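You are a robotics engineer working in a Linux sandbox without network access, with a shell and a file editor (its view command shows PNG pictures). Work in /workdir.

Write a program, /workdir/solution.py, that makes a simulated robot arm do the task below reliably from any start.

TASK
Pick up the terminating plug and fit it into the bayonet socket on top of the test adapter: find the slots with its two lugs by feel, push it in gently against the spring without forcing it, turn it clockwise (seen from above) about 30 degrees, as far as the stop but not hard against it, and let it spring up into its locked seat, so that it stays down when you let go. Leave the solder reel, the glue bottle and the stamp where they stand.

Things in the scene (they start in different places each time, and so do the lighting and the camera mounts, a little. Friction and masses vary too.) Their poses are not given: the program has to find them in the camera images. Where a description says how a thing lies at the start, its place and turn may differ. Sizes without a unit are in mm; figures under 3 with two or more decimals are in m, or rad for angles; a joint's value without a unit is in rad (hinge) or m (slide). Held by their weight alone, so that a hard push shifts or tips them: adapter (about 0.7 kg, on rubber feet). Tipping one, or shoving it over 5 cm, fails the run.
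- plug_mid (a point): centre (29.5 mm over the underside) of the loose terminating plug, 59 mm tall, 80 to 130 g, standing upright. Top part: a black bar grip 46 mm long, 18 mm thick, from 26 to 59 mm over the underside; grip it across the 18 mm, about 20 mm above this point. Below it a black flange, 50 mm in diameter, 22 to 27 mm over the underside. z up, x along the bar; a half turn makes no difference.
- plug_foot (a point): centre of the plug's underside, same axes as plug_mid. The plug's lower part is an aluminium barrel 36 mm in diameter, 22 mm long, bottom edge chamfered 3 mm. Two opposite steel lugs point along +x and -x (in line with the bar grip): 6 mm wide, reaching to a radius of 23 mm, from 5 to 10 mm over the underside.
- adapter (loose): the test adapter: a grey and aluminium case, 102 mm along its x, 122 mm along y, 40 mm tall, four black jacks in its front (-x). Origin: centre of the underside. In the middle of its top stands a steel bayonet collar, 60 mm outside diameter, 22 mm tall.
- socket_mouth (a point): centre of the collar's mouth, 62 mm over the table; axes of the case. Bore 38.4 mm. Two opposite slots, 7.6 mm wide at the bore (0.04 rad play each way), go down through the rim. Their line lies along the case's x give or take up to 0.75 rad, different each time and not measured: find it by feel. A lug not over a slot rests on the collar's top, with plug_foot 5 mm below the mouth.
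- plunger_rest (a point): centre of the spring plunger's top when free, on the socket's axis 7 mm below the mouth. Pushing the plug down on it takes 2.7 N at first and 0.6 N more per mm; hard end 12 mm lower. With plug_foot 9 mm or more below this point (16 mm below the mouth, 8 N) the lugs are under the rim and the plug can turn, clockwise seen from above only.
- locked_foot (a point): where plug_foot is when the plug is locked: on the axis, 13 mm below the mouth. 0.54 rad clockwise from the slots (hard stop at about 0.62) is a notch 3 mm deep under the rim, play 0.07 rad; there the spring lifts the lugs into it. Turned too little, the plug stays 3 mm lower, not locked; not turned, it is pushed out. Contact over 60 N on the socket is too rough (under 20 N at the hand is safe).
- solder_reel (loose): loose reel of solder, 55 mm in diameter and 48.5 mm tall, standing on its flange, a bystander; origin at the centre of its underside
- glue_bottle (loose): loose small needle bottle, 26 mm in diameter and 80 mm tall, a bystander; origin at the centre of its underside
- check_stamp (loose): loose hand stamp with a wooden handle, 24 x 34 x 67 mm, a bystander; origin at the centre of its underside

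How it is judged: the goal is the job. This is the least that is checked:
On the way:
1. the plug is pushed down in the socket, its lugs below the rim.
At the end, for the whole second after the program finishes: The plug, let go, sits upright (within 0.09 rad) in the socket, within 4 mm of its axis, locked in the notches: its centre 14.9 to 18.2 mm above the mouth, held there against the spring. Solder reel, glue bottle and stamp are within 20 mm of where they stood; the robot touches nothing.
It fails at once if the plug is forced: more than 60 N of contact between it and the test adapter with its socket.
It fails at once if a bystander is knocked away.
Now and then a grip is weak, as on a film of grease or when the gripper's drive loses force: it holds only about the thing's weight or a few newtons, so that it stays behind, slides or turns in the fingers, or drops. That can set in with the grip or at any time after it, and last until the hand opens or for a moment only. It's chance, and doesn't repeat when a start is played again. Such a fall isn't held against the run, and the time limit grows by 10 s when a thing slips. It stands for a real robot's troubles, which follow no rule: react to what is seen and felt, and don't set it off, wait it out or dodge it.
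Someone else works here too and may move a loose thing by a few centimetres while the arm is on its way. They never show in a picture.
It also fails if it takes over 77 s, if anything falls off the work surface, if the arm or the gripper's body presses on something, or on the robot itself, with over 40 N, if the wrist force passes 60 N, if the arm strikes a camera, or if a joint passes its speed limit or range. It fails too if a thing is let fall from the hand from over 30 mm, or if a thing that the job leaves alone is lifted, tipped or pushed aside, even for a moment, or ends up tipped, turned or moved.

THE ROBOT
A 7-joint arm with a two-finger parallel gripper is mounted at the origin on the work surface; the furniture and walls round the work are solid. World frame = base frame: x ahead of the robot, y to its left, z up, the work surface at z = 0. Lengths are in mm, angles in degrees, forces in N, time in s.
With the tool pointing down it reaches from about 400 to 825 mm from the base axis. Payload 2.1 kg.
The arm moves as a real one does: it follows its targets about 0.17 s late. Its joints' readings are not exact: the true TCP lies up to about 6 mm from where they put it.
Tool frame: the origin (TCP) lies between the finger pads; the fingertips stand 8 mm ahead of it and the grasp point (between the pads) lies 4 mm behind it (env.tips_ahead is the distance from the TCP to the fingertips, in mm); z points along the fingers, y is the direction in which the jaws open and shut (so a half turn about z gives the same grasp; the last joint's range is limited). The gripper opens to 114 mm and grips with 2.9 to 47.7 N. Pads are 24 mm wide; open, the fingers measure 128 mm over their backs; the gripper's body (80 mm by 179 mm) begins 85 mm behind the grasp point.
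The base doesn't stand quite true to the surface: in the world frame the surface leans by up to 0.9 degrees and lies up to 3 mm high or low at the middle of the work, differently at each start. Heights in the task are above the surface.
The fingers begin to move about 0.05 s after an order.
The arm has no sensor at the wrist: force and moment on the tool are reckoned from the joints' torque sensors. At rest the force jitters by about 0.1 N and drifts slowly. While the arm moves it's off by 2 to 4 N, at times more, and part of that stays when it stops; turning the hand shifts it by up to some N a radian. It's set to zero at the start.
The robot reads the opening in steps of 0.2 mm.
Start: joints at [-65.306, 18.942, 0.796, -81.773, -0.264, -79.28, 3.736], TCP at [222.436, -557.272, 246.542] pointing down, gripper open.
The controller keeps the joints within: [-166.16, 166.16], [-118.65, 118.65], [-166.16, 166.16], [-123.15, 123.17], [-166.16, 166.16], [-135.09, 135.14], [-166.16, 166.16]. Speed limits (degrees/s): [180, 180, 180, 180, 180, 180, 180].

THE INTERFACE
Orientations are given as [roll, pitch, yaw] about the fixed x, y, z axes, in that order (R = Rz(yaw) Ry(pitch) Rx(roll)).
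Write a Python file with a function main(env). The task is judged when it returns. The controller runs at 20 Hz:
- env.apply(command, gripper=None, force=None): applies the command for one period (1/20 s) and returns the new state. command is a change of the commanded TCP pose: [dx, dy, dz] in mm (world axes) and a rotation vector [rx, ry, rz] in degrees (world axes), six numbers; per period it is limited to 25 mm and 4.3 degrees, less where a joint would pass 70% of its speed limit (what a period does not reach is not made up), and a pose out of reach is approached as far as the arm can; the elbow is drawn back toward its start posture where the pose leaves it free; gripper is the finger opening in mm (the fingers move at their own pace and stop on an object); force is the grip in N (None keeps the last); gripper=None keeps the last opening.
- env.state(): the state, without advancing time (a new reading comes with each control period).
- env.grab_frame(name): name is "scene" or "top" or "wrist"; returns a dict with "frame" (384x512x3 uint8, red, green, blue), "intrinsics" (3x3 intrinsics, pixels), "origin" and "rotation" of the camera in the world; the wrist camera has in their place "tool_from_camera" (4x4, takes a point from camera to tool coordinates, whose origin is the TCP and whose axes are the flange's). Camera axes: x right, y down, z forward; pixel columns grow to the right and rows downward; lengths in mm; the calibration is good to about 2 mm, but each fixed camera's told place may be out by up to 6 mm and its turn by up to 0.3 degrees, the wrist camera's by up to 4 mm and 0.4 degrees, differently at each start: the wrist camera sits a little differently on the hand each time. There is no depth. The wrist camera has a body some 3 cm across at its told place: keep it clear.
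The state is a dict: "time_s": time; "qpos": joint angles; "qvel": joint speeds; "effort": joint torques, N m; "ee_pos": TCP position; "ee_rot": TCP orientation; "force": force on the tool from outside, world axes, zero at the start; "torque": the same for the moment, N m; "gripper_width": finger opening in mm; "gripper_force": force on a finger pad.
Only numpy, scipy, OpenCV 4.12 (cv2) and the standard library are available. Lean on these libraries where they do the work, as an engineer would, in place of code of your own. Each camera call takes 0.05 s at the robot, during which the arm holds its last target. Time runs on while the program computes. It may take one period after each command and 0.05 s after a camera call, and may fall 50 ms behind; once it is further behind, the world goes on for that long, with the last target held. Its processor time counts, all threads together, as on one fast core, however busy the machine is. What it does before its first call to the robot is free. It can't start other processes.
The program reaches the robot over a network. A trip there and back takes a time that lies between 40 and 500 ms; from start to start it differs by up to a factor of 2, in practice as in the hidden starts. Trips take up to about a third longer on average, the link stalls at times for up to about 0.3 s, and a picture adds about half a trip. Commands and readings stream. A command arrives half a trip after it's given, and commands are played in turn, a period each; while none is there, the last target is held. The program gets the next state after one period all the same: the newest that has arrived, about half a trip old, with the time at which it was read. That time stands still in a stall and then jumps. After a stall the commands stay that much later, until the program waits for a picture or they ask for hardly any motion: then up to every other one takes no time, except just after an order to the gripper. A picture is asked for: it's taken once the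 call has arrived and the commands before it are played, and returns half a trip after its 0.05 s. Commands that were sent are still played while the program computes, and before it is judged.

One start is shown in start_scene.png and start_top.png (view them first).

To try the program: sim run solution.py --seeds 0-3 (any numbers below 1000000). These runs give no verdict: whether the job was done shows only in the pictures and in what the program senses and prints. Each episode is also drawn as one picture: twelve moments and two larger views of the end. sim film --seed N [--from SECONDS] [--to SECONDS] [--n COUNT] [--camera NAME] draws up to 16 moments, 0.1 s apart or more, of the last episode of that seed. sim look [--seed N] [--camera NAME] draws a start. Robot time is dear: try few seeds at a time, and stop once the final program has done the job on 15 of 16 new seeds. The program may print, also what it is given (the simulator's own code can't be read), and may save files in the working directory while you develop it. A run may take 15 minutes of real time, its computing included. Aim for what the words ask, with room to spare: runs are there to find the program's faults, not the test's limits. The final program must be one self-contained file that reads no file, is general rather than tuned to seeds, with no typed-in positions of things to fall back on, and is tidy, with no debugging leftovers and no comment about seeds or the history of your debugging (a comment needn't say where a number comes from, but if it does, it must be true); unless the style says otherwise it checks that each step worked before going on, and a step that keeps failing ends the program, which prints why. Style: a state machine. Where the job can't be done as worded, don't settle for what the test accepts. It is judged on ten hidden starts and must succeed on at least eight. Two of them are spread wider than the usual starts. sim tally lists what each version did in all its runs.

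View /workdir/start_scene.png

View /workdir/start_top.png

```bash
cd /workdir; ls -la; sim --help; sim run --help; sim look --help; sim film --help; nproc; python3 -V
```

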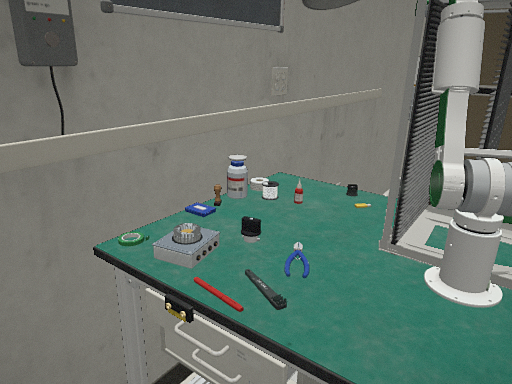

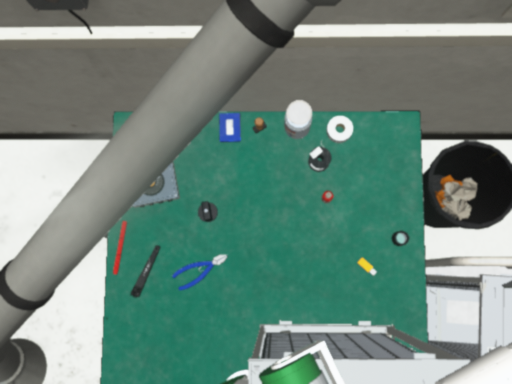

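```text
total 556
drwxr-xr-x  3 agent agent   4096 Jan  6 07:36 .
drwxr-xr-x 23 root  root    4096 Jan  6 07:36 ..
drwxr-xr-x  2 agent agent   4096 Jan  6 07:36 pics
-rw-r--r--  1 agent agent 340335 Jan  1  1970 start_scene.png
-rw-r--r--  1 agent agent 211148 Jan  1  1970 start_top.png
usage: sim [-h] {run,look,film,tally} ...

positional arguments:
  {run,look,film,tally}

options:
  -h, --help            show this help message and exit
usage: sim run [-h] [--seeds SEEDS] [--film] program

positional arguments:
  program

options:
  -h, --help     show this help message and exit
  --seeds SEEDS
  --film
usage: sim look [-h] [--seed SEED] [--camera CAMERA]

options:
  -h, --help       show this help message and exit
  --seed SEED
  --camera CAMERA
usage: sim film [-h] [--seed SEED] [--from START] [--to STOP] [--n N]
                [--camera CAMERA]

options:
  -h, --help       show this help message and exit
  --seed SEED
  --from START
  --to STOP
  --n N
  --camera CAMERA
4
Python 3.13.15
```

```bash
cd /workdir; for s in 0 1 2 3 4 5; do for c in scene top; do sim look --seed $s --camera $c; done; done; sim look --seed 0 --camera wrist; ls pics; sim tally; python3 -c "import cv2,scipy,numpy;print(cv2.__version__,scipy.__version__,numpy.__version__)"; python3 -c "import matplotlib"
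```

```text
picture: /workdir/pics/look_1.png
picture: /workdir/pics/look_2.png
picture: /workdir/pics/look_3.png
picture: /workdir/pics/look_4.png
picture: /workdir/pics/look_5.png
picture: /workdir/pics/look_6.png
picture: /workdir/pics/look_7.png
picture: /workdir/pics/look_8.png
picture: /workdir/pics/look_9.png
picture: /workdir/pics/look_10.png
picture: /workdir/pics/look_11.png
picture: /workdir/pics/look_12.png
picture: /workdir/pics/look_13.png
look_1.png
look_10.png
look_11.png
look_12.png
look_13.png
look_2.png
look_3.png
look_4.png
look_5.png
look_6.png
look_7.png
look_8.png
look_9.png
no runs yet
4.12.0 1.16.1 2.3.5
Traceback (most recent call last):
  File "<string>", line 1, in <module>
    import matplotlib
ModuleNotFoundError: No module named 'matplotlib'
```

```bash
cd /workdir; python3 -c "
import cv2,numpy as np
I=[cv2.imread(f'pics/look_{i}.png') for i in range(1,14)]
print([i.shape for i in I])
cv2.imwrite('a.png',np.vstack([np.hstack(I[0:4]),np.hstack(I[4:8]),np.hstack(I[8:12])]))
"
```

View /workdir/a.png

View /workdir/pics/look_13.png

```text
[(384, 512, 3), (384, 512, 3), (384, 512, 3), (384, 512, 3), (384, 512, 3), (384, 512, 3), (384, 512, 3), (384, 512, 3), (384, 512, 3), (384, 512, 3), (384, 512, 3), (384, 512, 3), (384, 512, 3)]
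```

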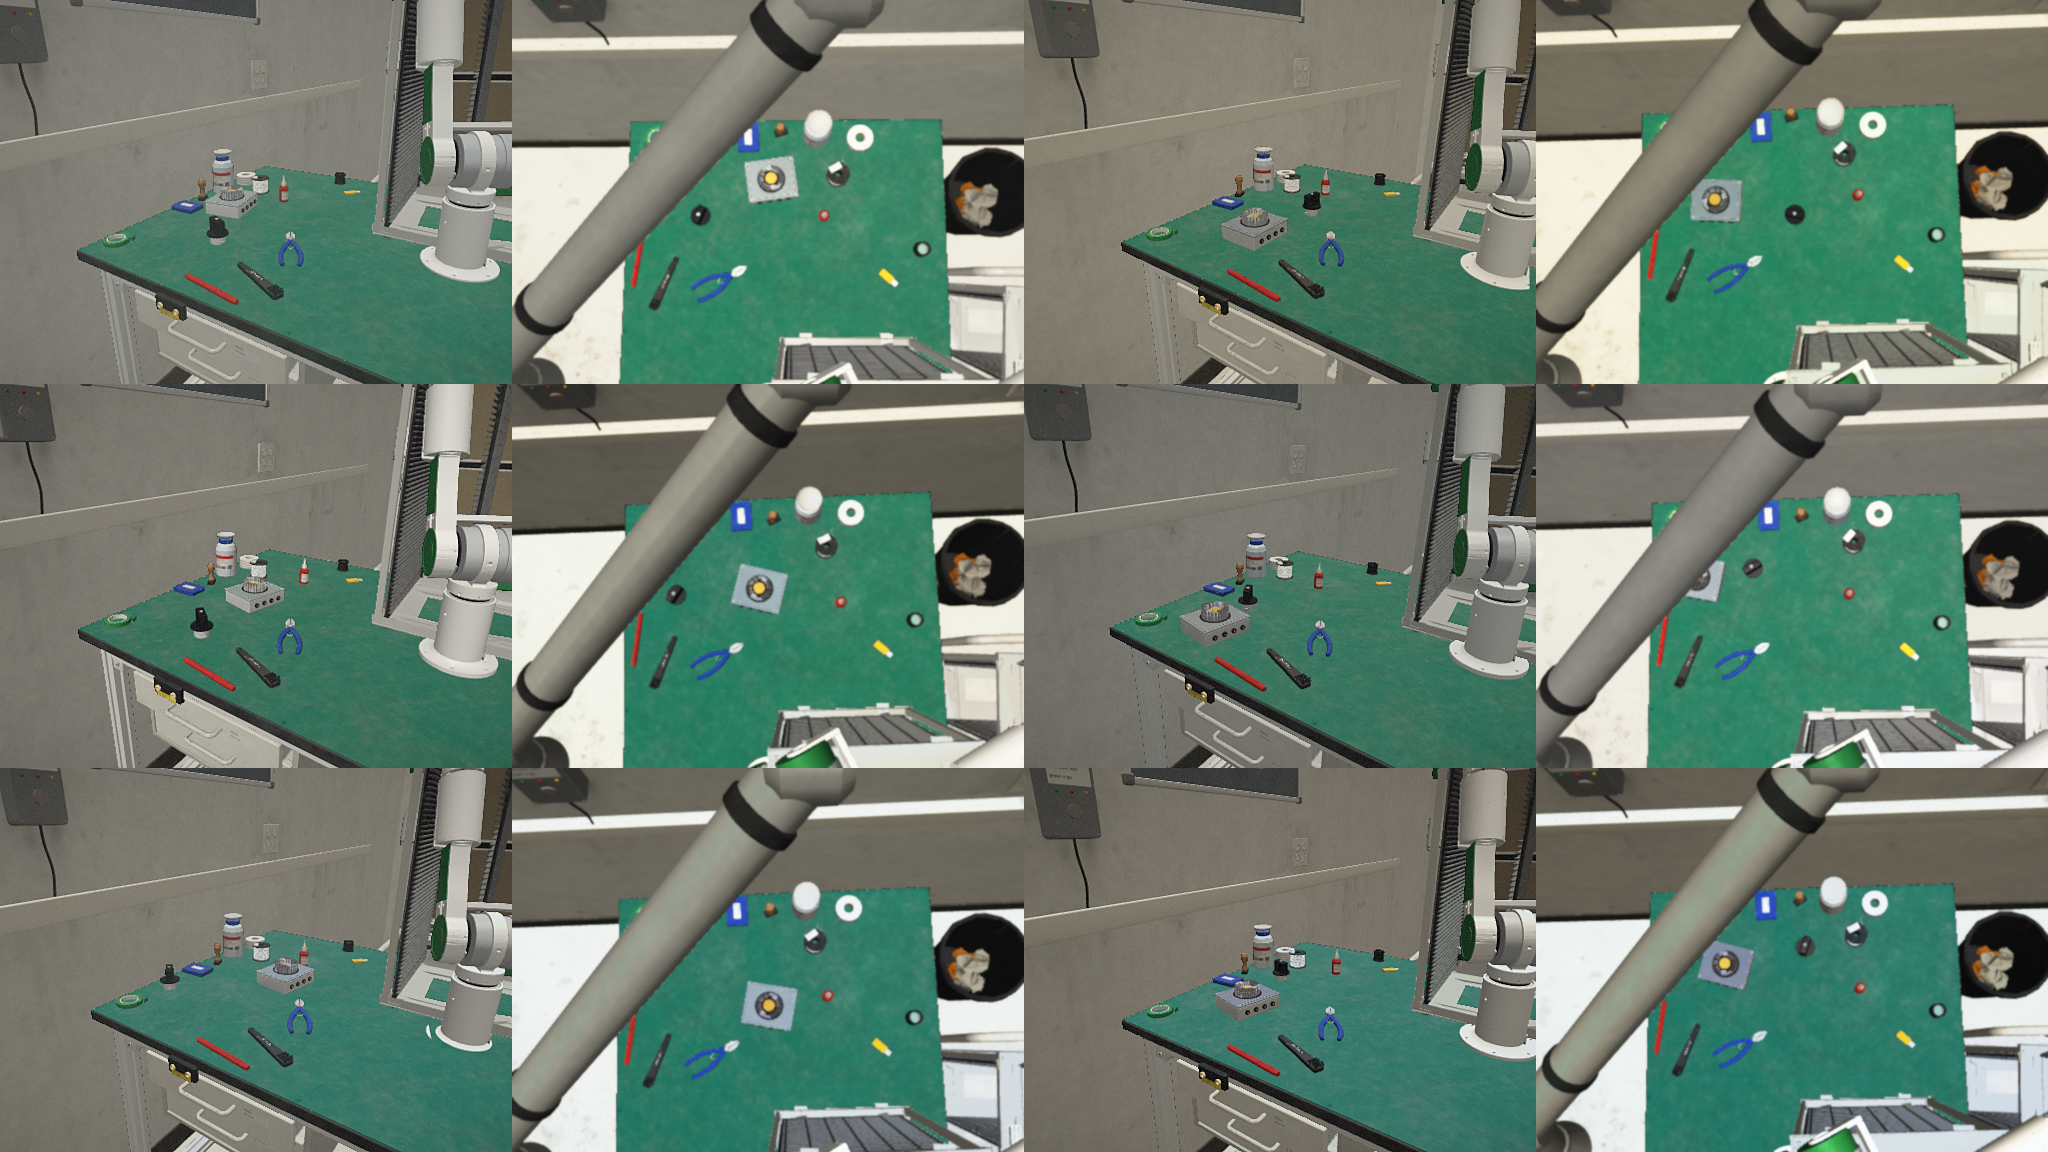

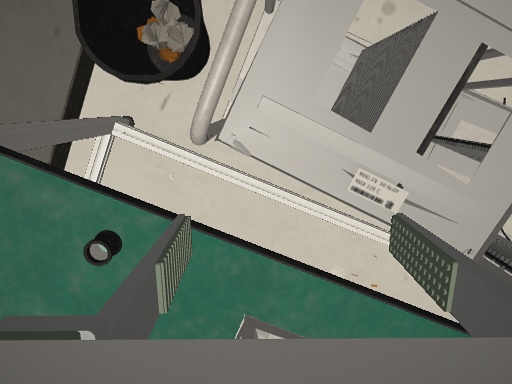

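```bash
cd /workdir; mkdir -p d; cat > p0.py <<'E'
import numpy as np, pickle, time
def main(env):
    np.set_printoptions(precision=3,suppress=True)
    print(env.state(), env.tips_ahead, [a for a in dir(env) if not a.startswith('_')])
    out={}
    for n in ('scene','top','wrist'):
        f=env.grab_frame(n); out[n]=f
        print(n,{k:v for k,v in f.items() if k!='frame'}, env.state()['time_s'])
    pickle.dump(out,open('/workdir/d/p0.pkl','wb'))
    for i in range(5): print(env.apply([0]*6)['time_s'])
E
sim run p0.py --seeds 0
```

```text
seed 0: ran (2.06 s)
  peaks (forces smoothed over 0.04 s; joint_speed as a share of its limit): {'wrist_N': 0.26, 'joint_speed': 0.0}
  printed:
    {'time_s': 0.0, 'qpos': array([-65.224,  19.18 ,   0.993, -81.778,   0.007, -79.27 ,   3.789]), 'qvel': array([-0.326, -0.078, -0.281,  0.024, -0.53 ,  0.295, -0.055]), 'effort': array([ -0.014, -19.087,  -0.928,  12.533,  -0.435,  -0.239,   0.027]), 'ee_pos': array([ 226.537, -555.874,  243.736]), 'ee_rot': array([-179.682,    0.247,  -68.075]), 'force': array([0., 0., 0.]), 'torque': array([-0.002, -0.001, -0.003]), 'gripper_force': 0.0, 'gripper_width': 113.62799999999999} 8.0 ['Unreachable', 'apply', 'grab_frame', 'state', 'tips_ahead']
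    scene {'intrinsics': array([[379.346,   0.   , 253.329],
           [  0.   , 379.346, 189.714],
           [  0.   ,   0.   ,   1.   ]]), 'origin': array([-37.608, 763.481, 406.275]), 'rotation': array([-109.808,    1.648, -146.722])} 0.1167
    top {'intrinsics': array([[547.654,   0.   , 252.219],
           [  0.   , 547.654, 192.831],
           [  0.   ,   0.   ,   1.   ]]), 'origin': array([ 330.855,  -65.734, 1368.792]), 'rotation': array([-171.569,    3.285,  -89.853])} 0.2417
    wrist {'intrinsics': array([[329.736,   0.   , 255.422],
           [  0.   , 329.736, 183.339],
           [  0.   ,   0.   ,   1.   ]]), 'tool_from_camera': array([[   0.   ,   -0.972,   -0.236,   69.173],
           [   1.   ,    0.001,   -0.   ,  -18.438],
           [   0.   ,   -0.236,    0.972, -170.847],
           [   0.   ,    0.   ,    0.   ,    1.   ]])} 0.45
    0.5
    0.55
    0.5917
    0.6417
    0.7
seed 0 drawn, picture: /workdir/pics/film_1_0.png
1 run
```

```bash
cd /workdir; cat > g.py <<'E'
import pickle,numpy as np,cv2
from scipy.spatial.transform import Rotation as Ro
D=pickle.load(open('d/p0.pkl','rb'))
ims=[]
for n in ('scene','top'):
    f=D[n];K=f['intrinsics'];R=Ro.from_euler('xyz',f['rotation'],degrees=True).as_matrix();o=f['origin']
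    im=cv2.resize(f['frame'][...,::-1],None,fx=2,fy=2,interpolation=cv2.INTER_CUBIC).copy()
    for x in range(0,900,100):
        for y in range(-600,500,100):
            p=K@(R.T@(np.array([x,y,0])-o));p=p[:2]/p[2]*2
            cv2.circle(im,tuple(p.astype(int).tolist()),2,(0,255,255),-1)
            cv2.putText(im,f'{x//100},{y//100}',tuple(p.astype(int).tolist()),0,.35,(255,255,0))
    ims.append(im)
cv2.imwrite('a.png',np.hstack(ims))
E
python3 g.py
```

View /workdir/a.png

View /workdir/pics/film_1_0.png

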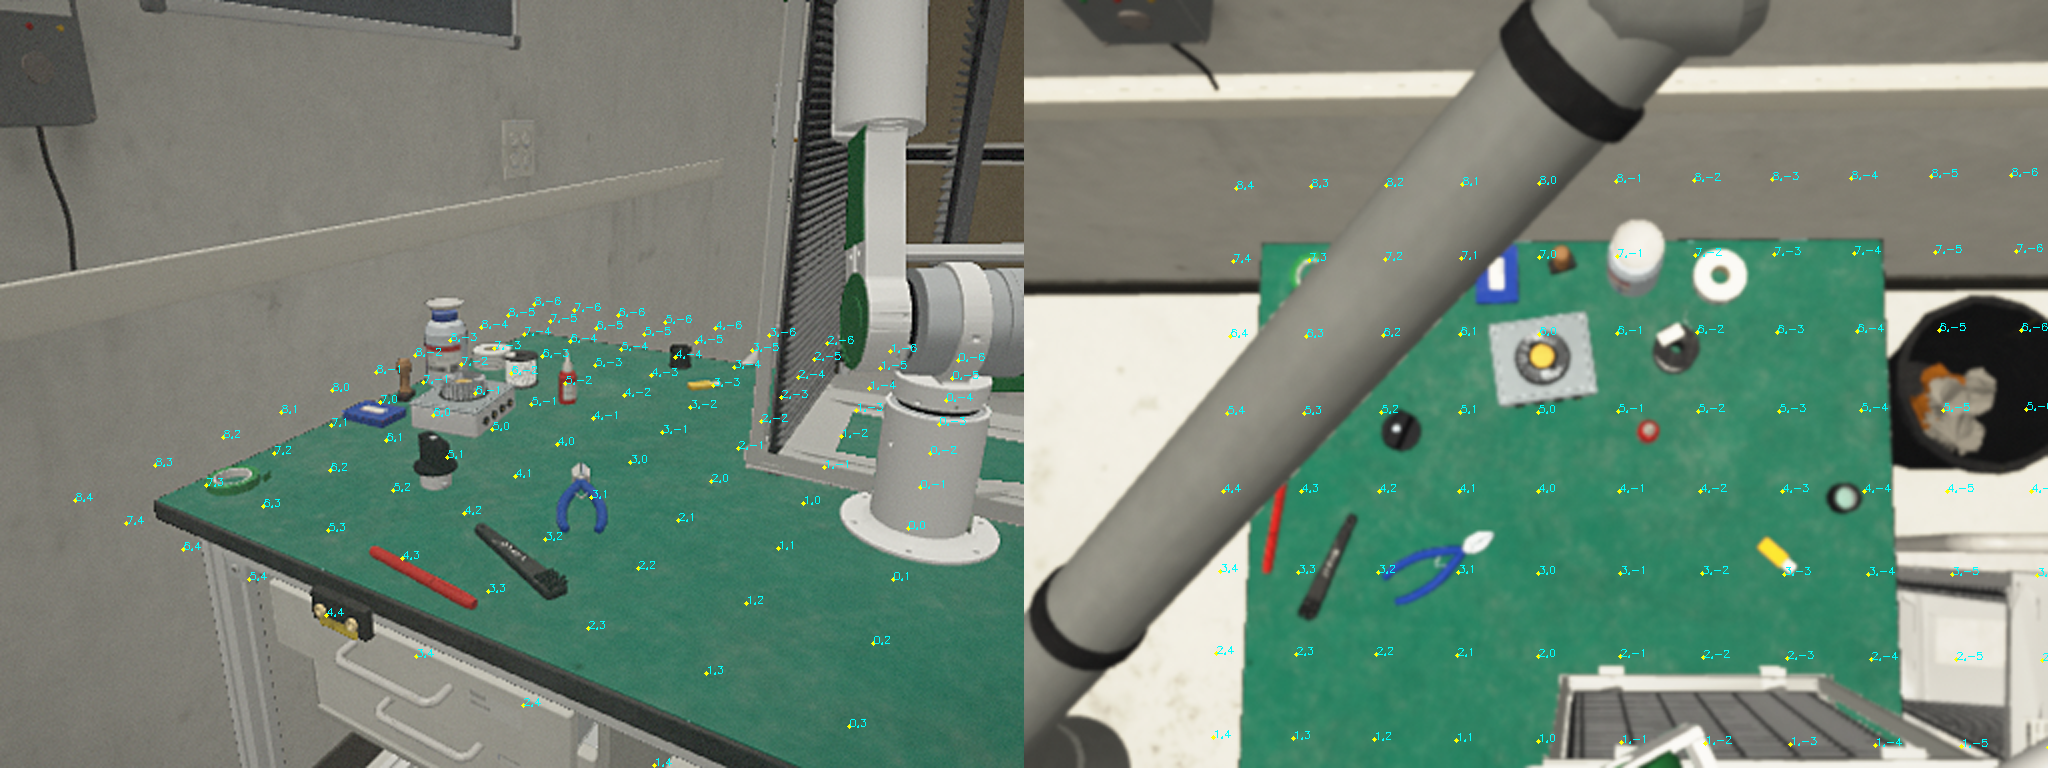

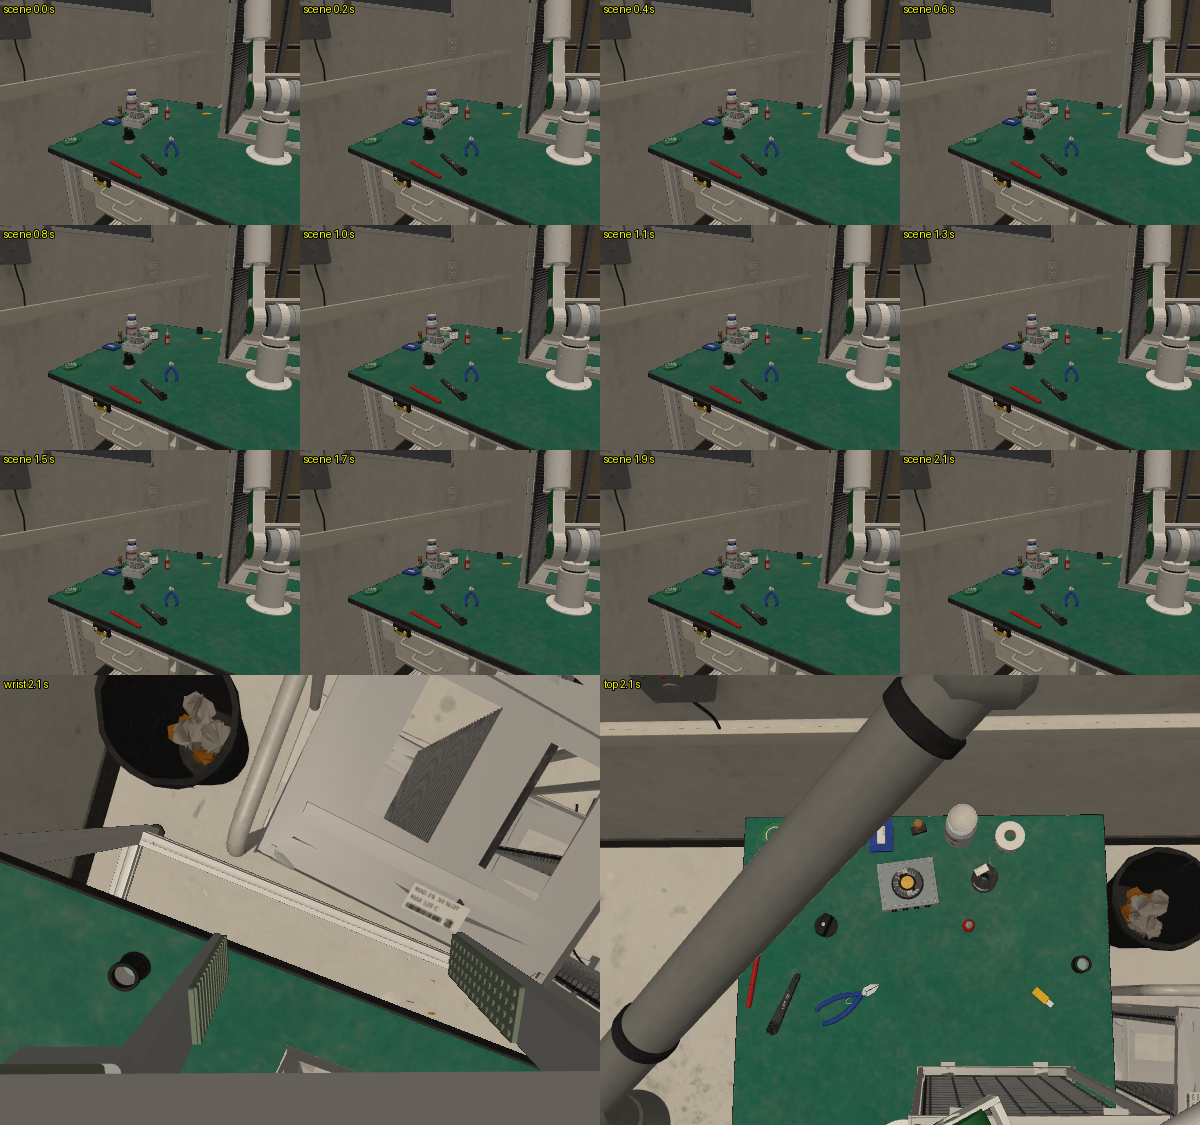

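```bash
cd /workdir; cat > lib0.py <<'E'
import numpy as np, pickle, time
from scipy.spatial.transform import Rotation as Ro
def down(yaw): return Ro.from_euler('xyz',[180,0,yaw],degrees=True)
class A:
    def __init__(s,env):
        s.env=env; s.st=env.state(); s.p=s.st['ee_pos'].copy(); s.R=Ro.from_euler('xyz',s.st['ee_rot'],degrees=True); s.log=[]; s.pics=[]
    def step(s,p=None,R=None,g=None,f=None):
        p=s.p if p is None else np.array(p,float); R=s.R if R is None else R
        s.st=s.env.apply(np.r_[p-s.p,(R*s.R.inv()).as_rotvec(degrees=True)],g,f); s.p=p; s.R=R
        s.log.append((dict(s.st),p.copy(),R.as_euler('xyz',degrees=True)))
    def go(s,p,yaw,v=250,w=60,g=None):
        p0=s.p.copy();R0=s.R;rv=(down(yaw)*R0.inv()).as_rotvec();p=np.array(p,float)
        n=int(max(np.linalg.norm(p-p0)/v,np.degrees(np.linalg.norm(rv))/w,.3)*20*1.4)
        for i in range(1,n+1):
            u=i/n;u=u*u*(3-2*u); s.step(p0+(p-p0)*u,Ro.from_rotvec(rv*u)*R0,g)
    def wait(s,t,g=None,f=None):
        for i in range(int(t*20)): s.step(g=g if i==0 else None,f=f if i==0 else None)
    def pic(s,n='wrist'):
        f=s.env.grab_frame(n); f['st']=dict(s.env.state()); f['name']=n; f['cmd']=s.p.copy(); s.pics.append(f); return f
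E
cat lib0.py > p1.py; cat >> p1.py <<'E'
def main(env):
    a=A(env); a.pic('top'); a.pic('scene')
    a.go([480,-380,300],-35); a.go([580,60,300],0); a.wait(.6); a.pic(); a.pic('scene');a.pic('top')
    a.go([555,0,150],0); a.wait(.6); a.pic(); a.pic('scene')
    a.go([555,0,150],60); a.wait(.6); a.pic()
    a.go([555,0,150],-60); a.wait(.6); a.pic()
    a.go([555,0,100],0); a.wait(.6); a.pic()
    a.go([470,175,150],0); a.wait(.6); a.pic()
    a.go([470,175,100],-25,g=50); a.wait(.6); a.pic(); a.pic('scene')
    a.wait(1,g=18);a.pic()
    pickle.dump((a.log,a.pics),open('/workdir/d/p1.pkl','wb'))
E
sim run p1.py --seeds 0
python3 -c "
import pickle,cv2,numpy as np
np.set_printoptions(precision=2,suppress=True,linewidth=200)
L,P=pickle.load(open('d/p1.pkl','rb'))
I=[p['frame'][...,::-1] for p in P[2:]]
for p in P: print(p['name'],p['st']['time_s'],p['st']['ee_pos']-p['cmd'],p['st']['ee_rot'],p['st']['force'],p['st']['torque'],p['st']['qpos'])
cv2.imwrite('a.png',np.vstack([np.hstack(I[i:i+4]) for i in (0,4,8)]))
"
```

View /workdir/a.png

```text
seed 0: ran (20.97 s)
  peaks (forces smoothed over 0.04 s; joint_speed as a share of its limit): {'wrist_N': 0.96, 'joint_speed': 0.36}
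seed 0 drawn, picture: /workdir/pics/film_2_0.png
1 run
top 0.1167 [-0.15 -0.08  0.02] [-179.69    0.24  -68.09] [ 0.26 -0.22 -0.11] [-0.04 -0.03 -0.01] [-65.23  19.18   0.99 -81.78   0.   -79.27   3.79]
scene 0.2417 [-0.14 -0.09  0.05] [-179.69    0.24  -68.08] [-0.49 -0.48 -0.15] [-0.08  0.07 -0.01] [-65.23  19.18   0.99 -81.77  -0.   -79.27   3.79]
wrist 5.2917 [-4.14 -1.75  2.81] [179.67  -0.25  -0.2 ] [-10.81  -4.72  -0.4 ] [-0.81  1.81  0.41] [ -1.78  13.51  14.47 -81.59  -3.74 -85.15  12.82]
scene 5.4333 [-4.14 -1.34  2.82] [179.68  -0.25  -0.16] [-10.6   -4.8   -0.72] [-0.85  1.79  0.41] [ -1.49  13.55  14.16 -81.53  -3.67 -85.15  12.75]
top 5.5833 [-4.15 -0.96  2.81] [179.69  -0.25  -0.12] [-10.42  -4.91  -0.79] [-0.84  1.77  0.4 ] [ -1.41  13.56  14.1  -81.52  -3.64 -85.15  12.73]
wrist 7.2083 [-4.61 -0.96  2.46] [179.68  -0.2   -0.11] [-10.36  -3.02  -0.31] [-0.49  1.73  0.41] [ -0.29  15.84   5.16 -98.36  -1.91 -65.7    5.56]
scene 7.3667 [-4.91 -1.29  2.17] [179.68  -0.17  -0.14] [-9.93 -3.22 -0.57] [-0.57  1.67  0.4 ] [ -0.15  15.87   4.95 -98.36  -1.85 -65.7    5.52]
wrist 9.45 [-5.12 -1.54  2.26] [179.74  -0.21  59.86] [-10.43 -12.96  -0.41] [-2.2   1.76  0.77] [ -1.95  15.49   6.81 -98.79  -1.97 -65.5  -54.43]
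wrist 12.9917 [-2.35 -1.32  2.52] [179.81  -0.34 -60.19] [-1.68  0.43  0.04] [0.09 0.29 0.04] [ 10.87  18.53  -8.65 -95.58   2.57 -66.12  61.81]
wrist 15.1333 [-4.71 -1.62  2.39] [179.68  -0.19  -0.14] [-10.03  -3.92   0.17] [-0.66  1.69  0.39] [   3.12   19.24    0.94 -101.01   -0.75  -59.59    4.52]
wrist 17.0583 [-5.16 -2.11  2.76] [179.66  -0.23  -0.21] [-8.84 -3.39 -0.82] [-0.62  1.5   0.35] [  22.43   10.15    2.84 -105.59   -1.01  -64.22   25.88]
wrist 18.3583 [-3.9  -1.31  3.03] [179.7   -0.27 -25.19] [-6.29 -1.28  0.2 ] [-0.21  1.05  0.18] [  26.39   14.09   -1.65 -108.01    0.    -57.96   49.98]
scene 18.4917 [-4.01 -1.36  2.91] [179.69  -0.26 -25.2 ] [-6.07 -1.37  0.51] [-0.2   1.    0.17] [  26.43   14.11   -1.7  -108.01    0.02  -57.95   49.98]
wrist 19.6417 [-5.01 -1.82  2.13] [179.61  -0.19 -25.16] [-5.83 -0.71  0.27] [-0.13  0.94  0.17] [  27.01   14.22   -2.37 -108.02    0.22  -57.95   49.76]
```

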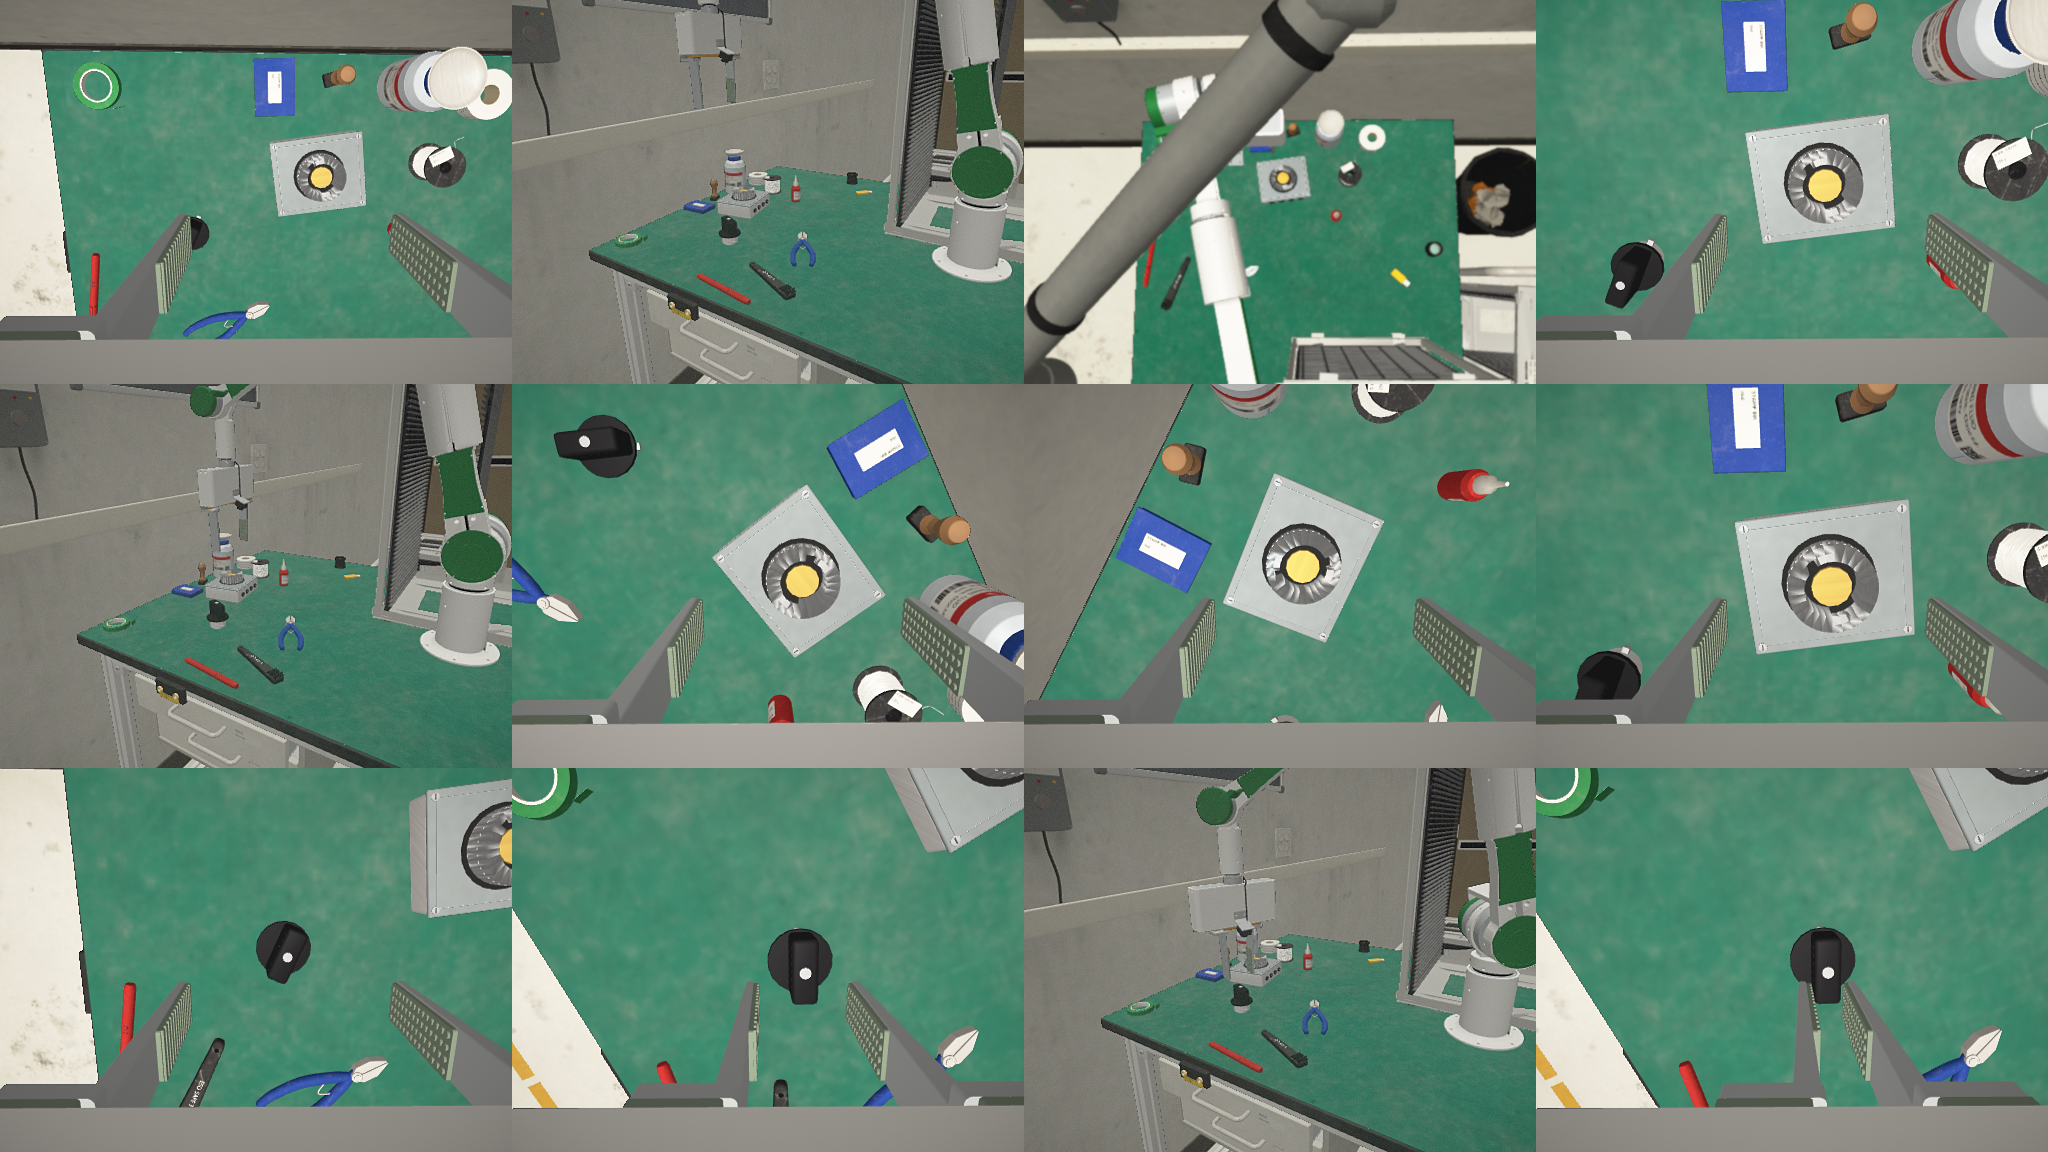

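```bash
cd /workdir; cat > plot.py <<'E'
import cv2,numpy as np
def plot(t,series,fn='a.png',W=1600,H=170,marks=()):
    out=[]
    for name,Y in series:
        Y=np.asarray(Y,float); Y=Y[:,None] if Y.ndim==1 else Y
        im=np.full((H,W,3),255,np.uint8); lo,hi=np.nanmin(Y),np.nanmax(Y); hi+=1e-6
        X=lambda x:(60+(x-t[0])/(t[-1]-t[0])*(W-70))
        for s in range(int(t[0])+1,int(t[-1])+1):
            cv2.line(im,(int(X(s)),0),(int(X(s)),H),(225,225,225)); cv2.putText(im,str(s),(int(X(s)),H-2),0,.35,(0,0,0))
        for v in np.linspace(lo,hi,5):
            y=int(H-12-(v-lo)/(hi-lo)*(H-24)); cv2.line(im,(60,y),(W,y),(225,225,225)); cv2.putText(im,f'{v:.2f}',(0,y+4),0,.38,(0,0,0))
        for k in range(Y.shape[1]):
            pts=np.c_[X(np.asarray(t)),H-12-(Y[:,k]-lo)/(hi-lo)*(H-24)]
            cv2.polylines(im,[(pts*16).astype(np.int32)],False,[(0,0,220),(0,150,0),(220,0,0),(0,0,0)][k%4],1,cv2.LINE_AA,4)
        for m,l in marks:
            if t[0]<=m<=t[-1]: cv2.line(im,(int(X(m)),0),(int(X(m)),H),(200,0,200)); cv2.putText(im,l[:10],(int(X(m)),24),0,.35,(200,0,200))
        cv2.putText(im,name,(70,12),0,.45,(0,0,0)); cv2.line(im,(0,H-1),(W,H-1),(0,0,0)); out.append(im)
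    cv2.imwrite(fn,np.vstack(out))
E
python3 -c "
import pickle,cv2,numpy as np
from plot import plot
L,P=pickle.load(open('d/p1.pkl','rb'))
g=lambda k:np.array([l[0][k] for l in L])
t=g('time_s'); c=np.array([l[1] for l in L])
plot(t,[('cmd',c),('err',np.clip(g('ee_pos')-c,-8,8)),('yaw',g('ee_rot')[:,2]),('Fxy',g('force')[:,:2]),('Fz',g('force')[:,2]),('T',g('torque')),('e7',g('effort')[:,6]),('w',g('gripper_width'))])
z=lambda i,x,y,r:cv2.resize(P[i]['frame'][y-r:y+r,x-r:x+r,::-1],(720,720),interpolation=cv2.INTER_CUBIC)
cv2.imwrite('b.png',np.hstack([z(9,292,195,90),z(11,290,200,60)]))
"
```

View /workdir/a.png

View /workdir/b.png

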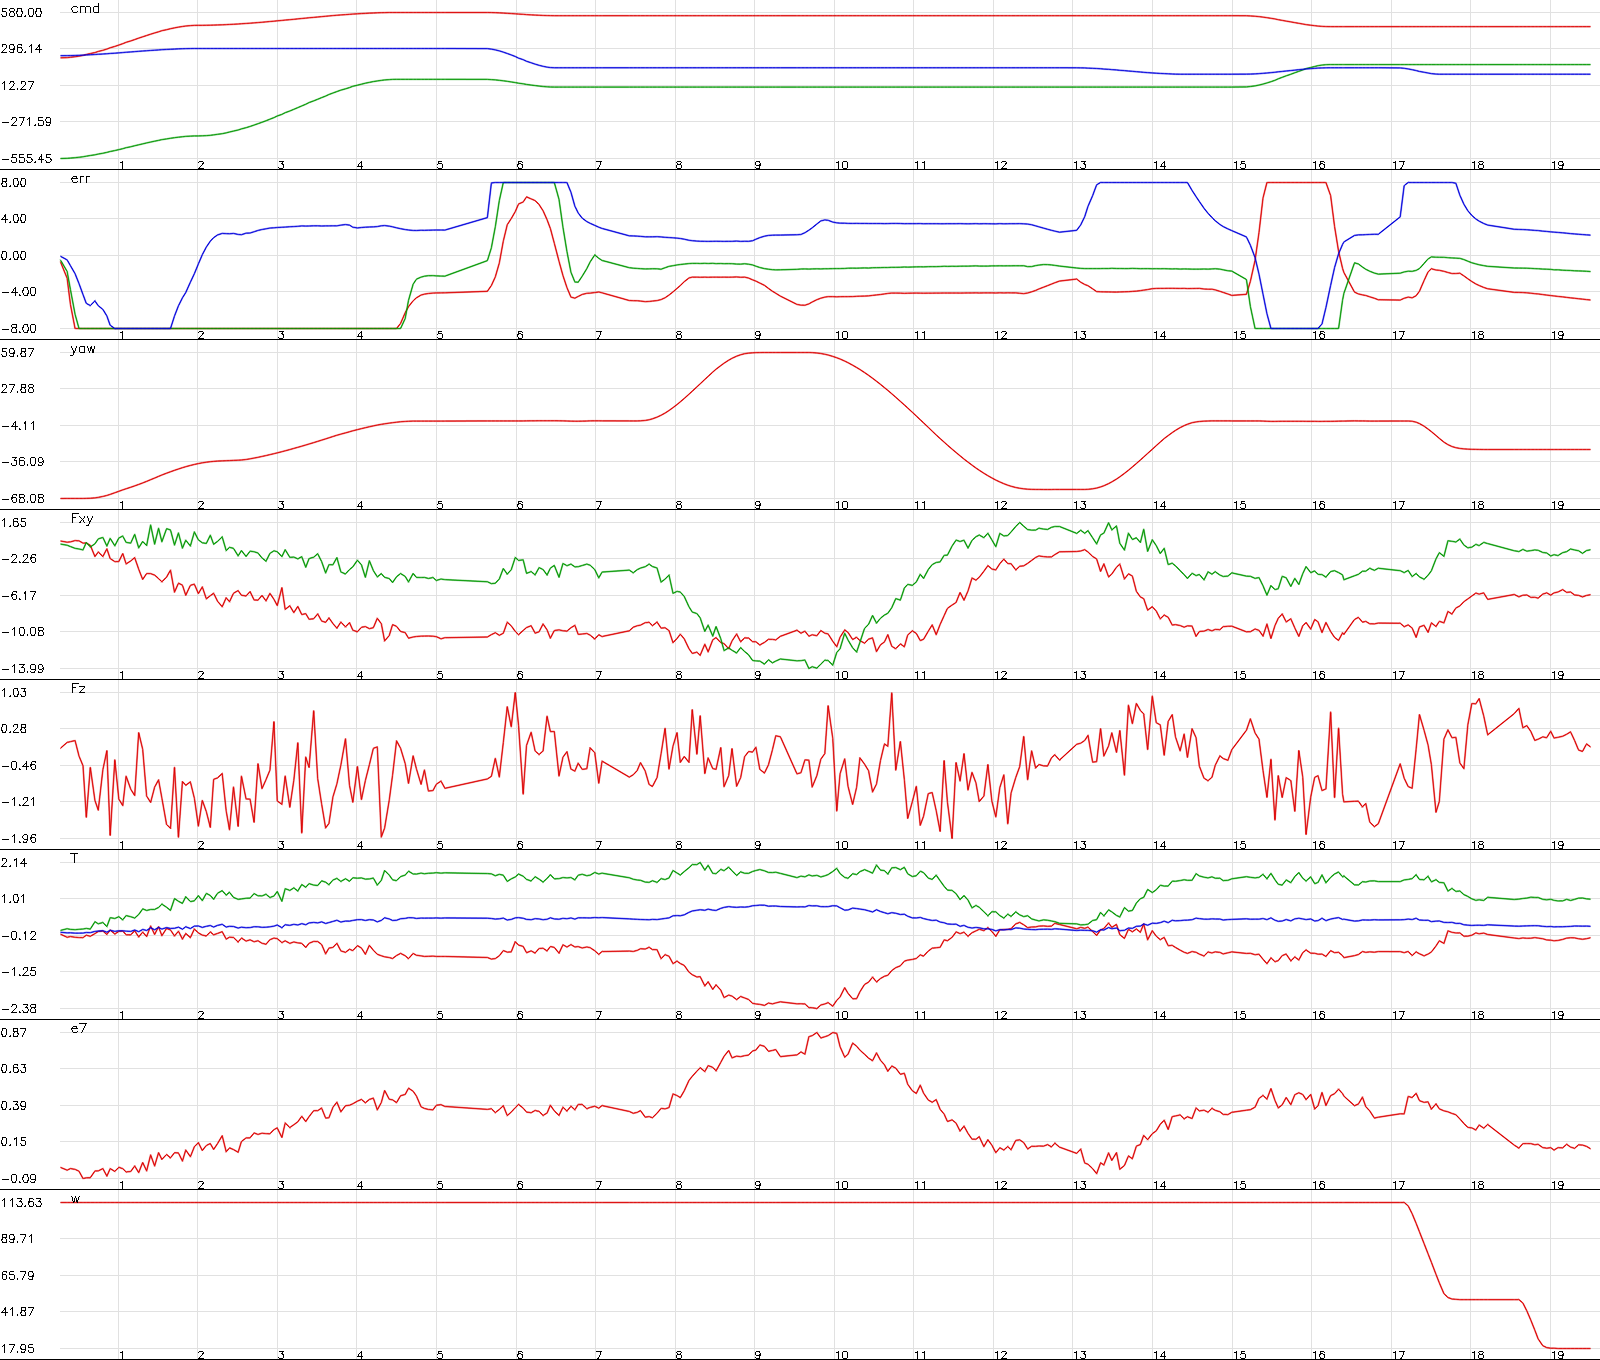

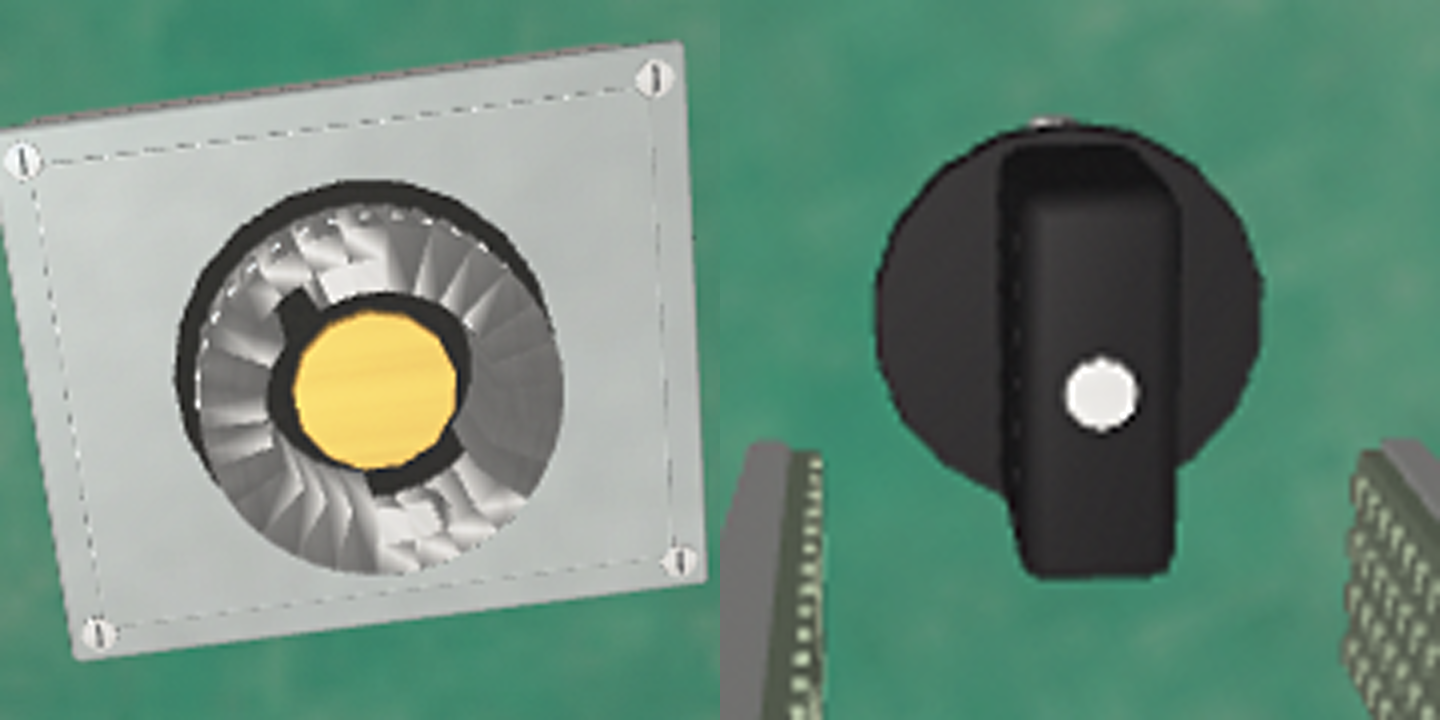

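```bash
cd /workdir; cat > g2.py <<'E'
import pickle,cv2,numpy as np
from scipy.spatial.transform import Rotation as Ro
from scipy.optimize import least_squares
np.set_printoptions(precision=2,suppress=True,linewidth=200)
L,P=pickle.load(open('d/p1.pkl','rb'))
obs=[]
def cam(f,c=np.zeros(6)):
    Rt=Ro.from_euler('xyz',f['st']['ee_rot'],degrees=True).as_matrix();T=f['tool_from_camera']
    return Rt@Ro.from_rotvec(c[3:],degrees=True).as_matrix()@T[:3,:3], f['st']['ee_pos']+Rt@(T[:3,3]+c[:3])
def back(f,uv,z):
    R,o=cam(f);d=R@np.linalg.solve(f['intrinsics'],[*uv,1]);return o+d*(z-o[2])/d[2]
for i,f in enumerate(P):
    if f['name']!='wrist':continue
    im=f['frame'].astype(int);hsv=cv2.cvtColor(f['frame'],cv2.COLOR_RGB2HSV)
    m=cv2.inRange(hsv,(15,100,150),(32,255,255))
    n,l,s,c=cv2.connectedComponentsWithStats(m)
    for k in range(1,n):
        if s[k,4]>200 and s[k,0]+s[k,2]<510:
            X=back(f,c[k],55);R,o=cam(f);d=(R.T@(X-o))[2];print(i,'plunger',c[k],X,2*np.sqrt(s[k,4]/np.pi)*d/f['intrinsics'][0,0]);obs.append((i,0,c[k]))
    m=(im.min(2)>140).astype(np.uint8);n,l,s,c=cv2.connectedComponentsWithStats(m)
    for k in range(1,n):
        if 30<s[k,4]<200:
            ring=cv2.dilate((l==k).astype(np.uint8),np.ones((7,7)))-cv2.dilate((l==k).astype(np.uint8),np.ones((3,3)))
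            if im[ring>0].max()<90: X=back(f,c[k],59);R,o=cam(f);d=(R.T@(X-o))[2];print(i,'dot',c[k],X,2*np.sqrt(s[k,4]/np.pi)*d/f['intrinsics'][0,0]);obs.append((i,1,c[k]))
def res(x):
    r=[]
    for i,k,uv in obs:
        R,o=cam(P[i],x[:6]);p=P[i]['intrinsics']@R.T@(x[6+3*k:9+3*k]-o);r+=list((p[:2]/p[2]-uv)/.4)
    return np.r_[r,x[:3]/2.5,x[3:6]/.3]
s=least_squares(res,np.r_[np.zeros(6),555,0,55,470,175,59]);print(s.x,s.fun*.4)
E
python3 g2.py
```

```text
2 plunger [321.03 177.03] [552.42  -9.93  55.  ] 27.6302662668636
5 plunger [288.65 185.09] [553.07 -10.87  55.  ] 27.59173115656429
5 dot [ 83.84 285.33] [462.88 169.52  59.  ] 7.56561922467236
7 plunger [290.02 196.75] [555.84 -13.53  55.  ] 27.46066167312442
7 dot [72.22 57.09] [466.62 166.04  59.  ] 8.241239710826754
8 plunger [278.32 182.03] [554.57  -6.64  55.  ] 27.62971735418641
9 plunger [295.28 202.01] [553.21 -10.94  55.  ] 27.483759682337926
10 dot [287.07 189.  ] [465.12 164.57  59.  ] 7.8309139477264695
11 plunger [  8.24 296.26] [488.67 385.55  55.  ] 16.529702559055355
11 plunger [ 29.9  327.74] [459.41 386.31  55.  ] 16.492440727898092
11 dot [293.09 205.32] [464.45 166.26  59.  ] 7.8462168183499035
13 plunger [  7.69 296.89] [487.38 384.53  55.  ] 15.786602679056129
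13 plunger [ 28.92 327.53] [458.97 385.23  55.  ] 16.541041401583872
13 dot [291.79 204.45] [464.5  166.25  59.  ] 7.920464831116146
[-2.16e+02 -3.63e+01 -1.52e+00 -1.55e+00  3.23e+01  1.68e+00  7.22e+09  5.92e+09 -2.87e+10  4.08e+02  2.10e+02  7.02e+00] [-142.8    36.16 -110.22   27.72   -9.37   11.55   -8.99   -3.19   18.33    5.65 -144.74  139.6  -116.9    10.78  -23.64   10.91  139.4   -45.75  117.75  -77.23    7.32   -9.74  139.38  -46.92
  118.15  -77.57    7.38  -10.16  -34.49   -5.8    -0.24   -2.07   43.09    2.24]
```

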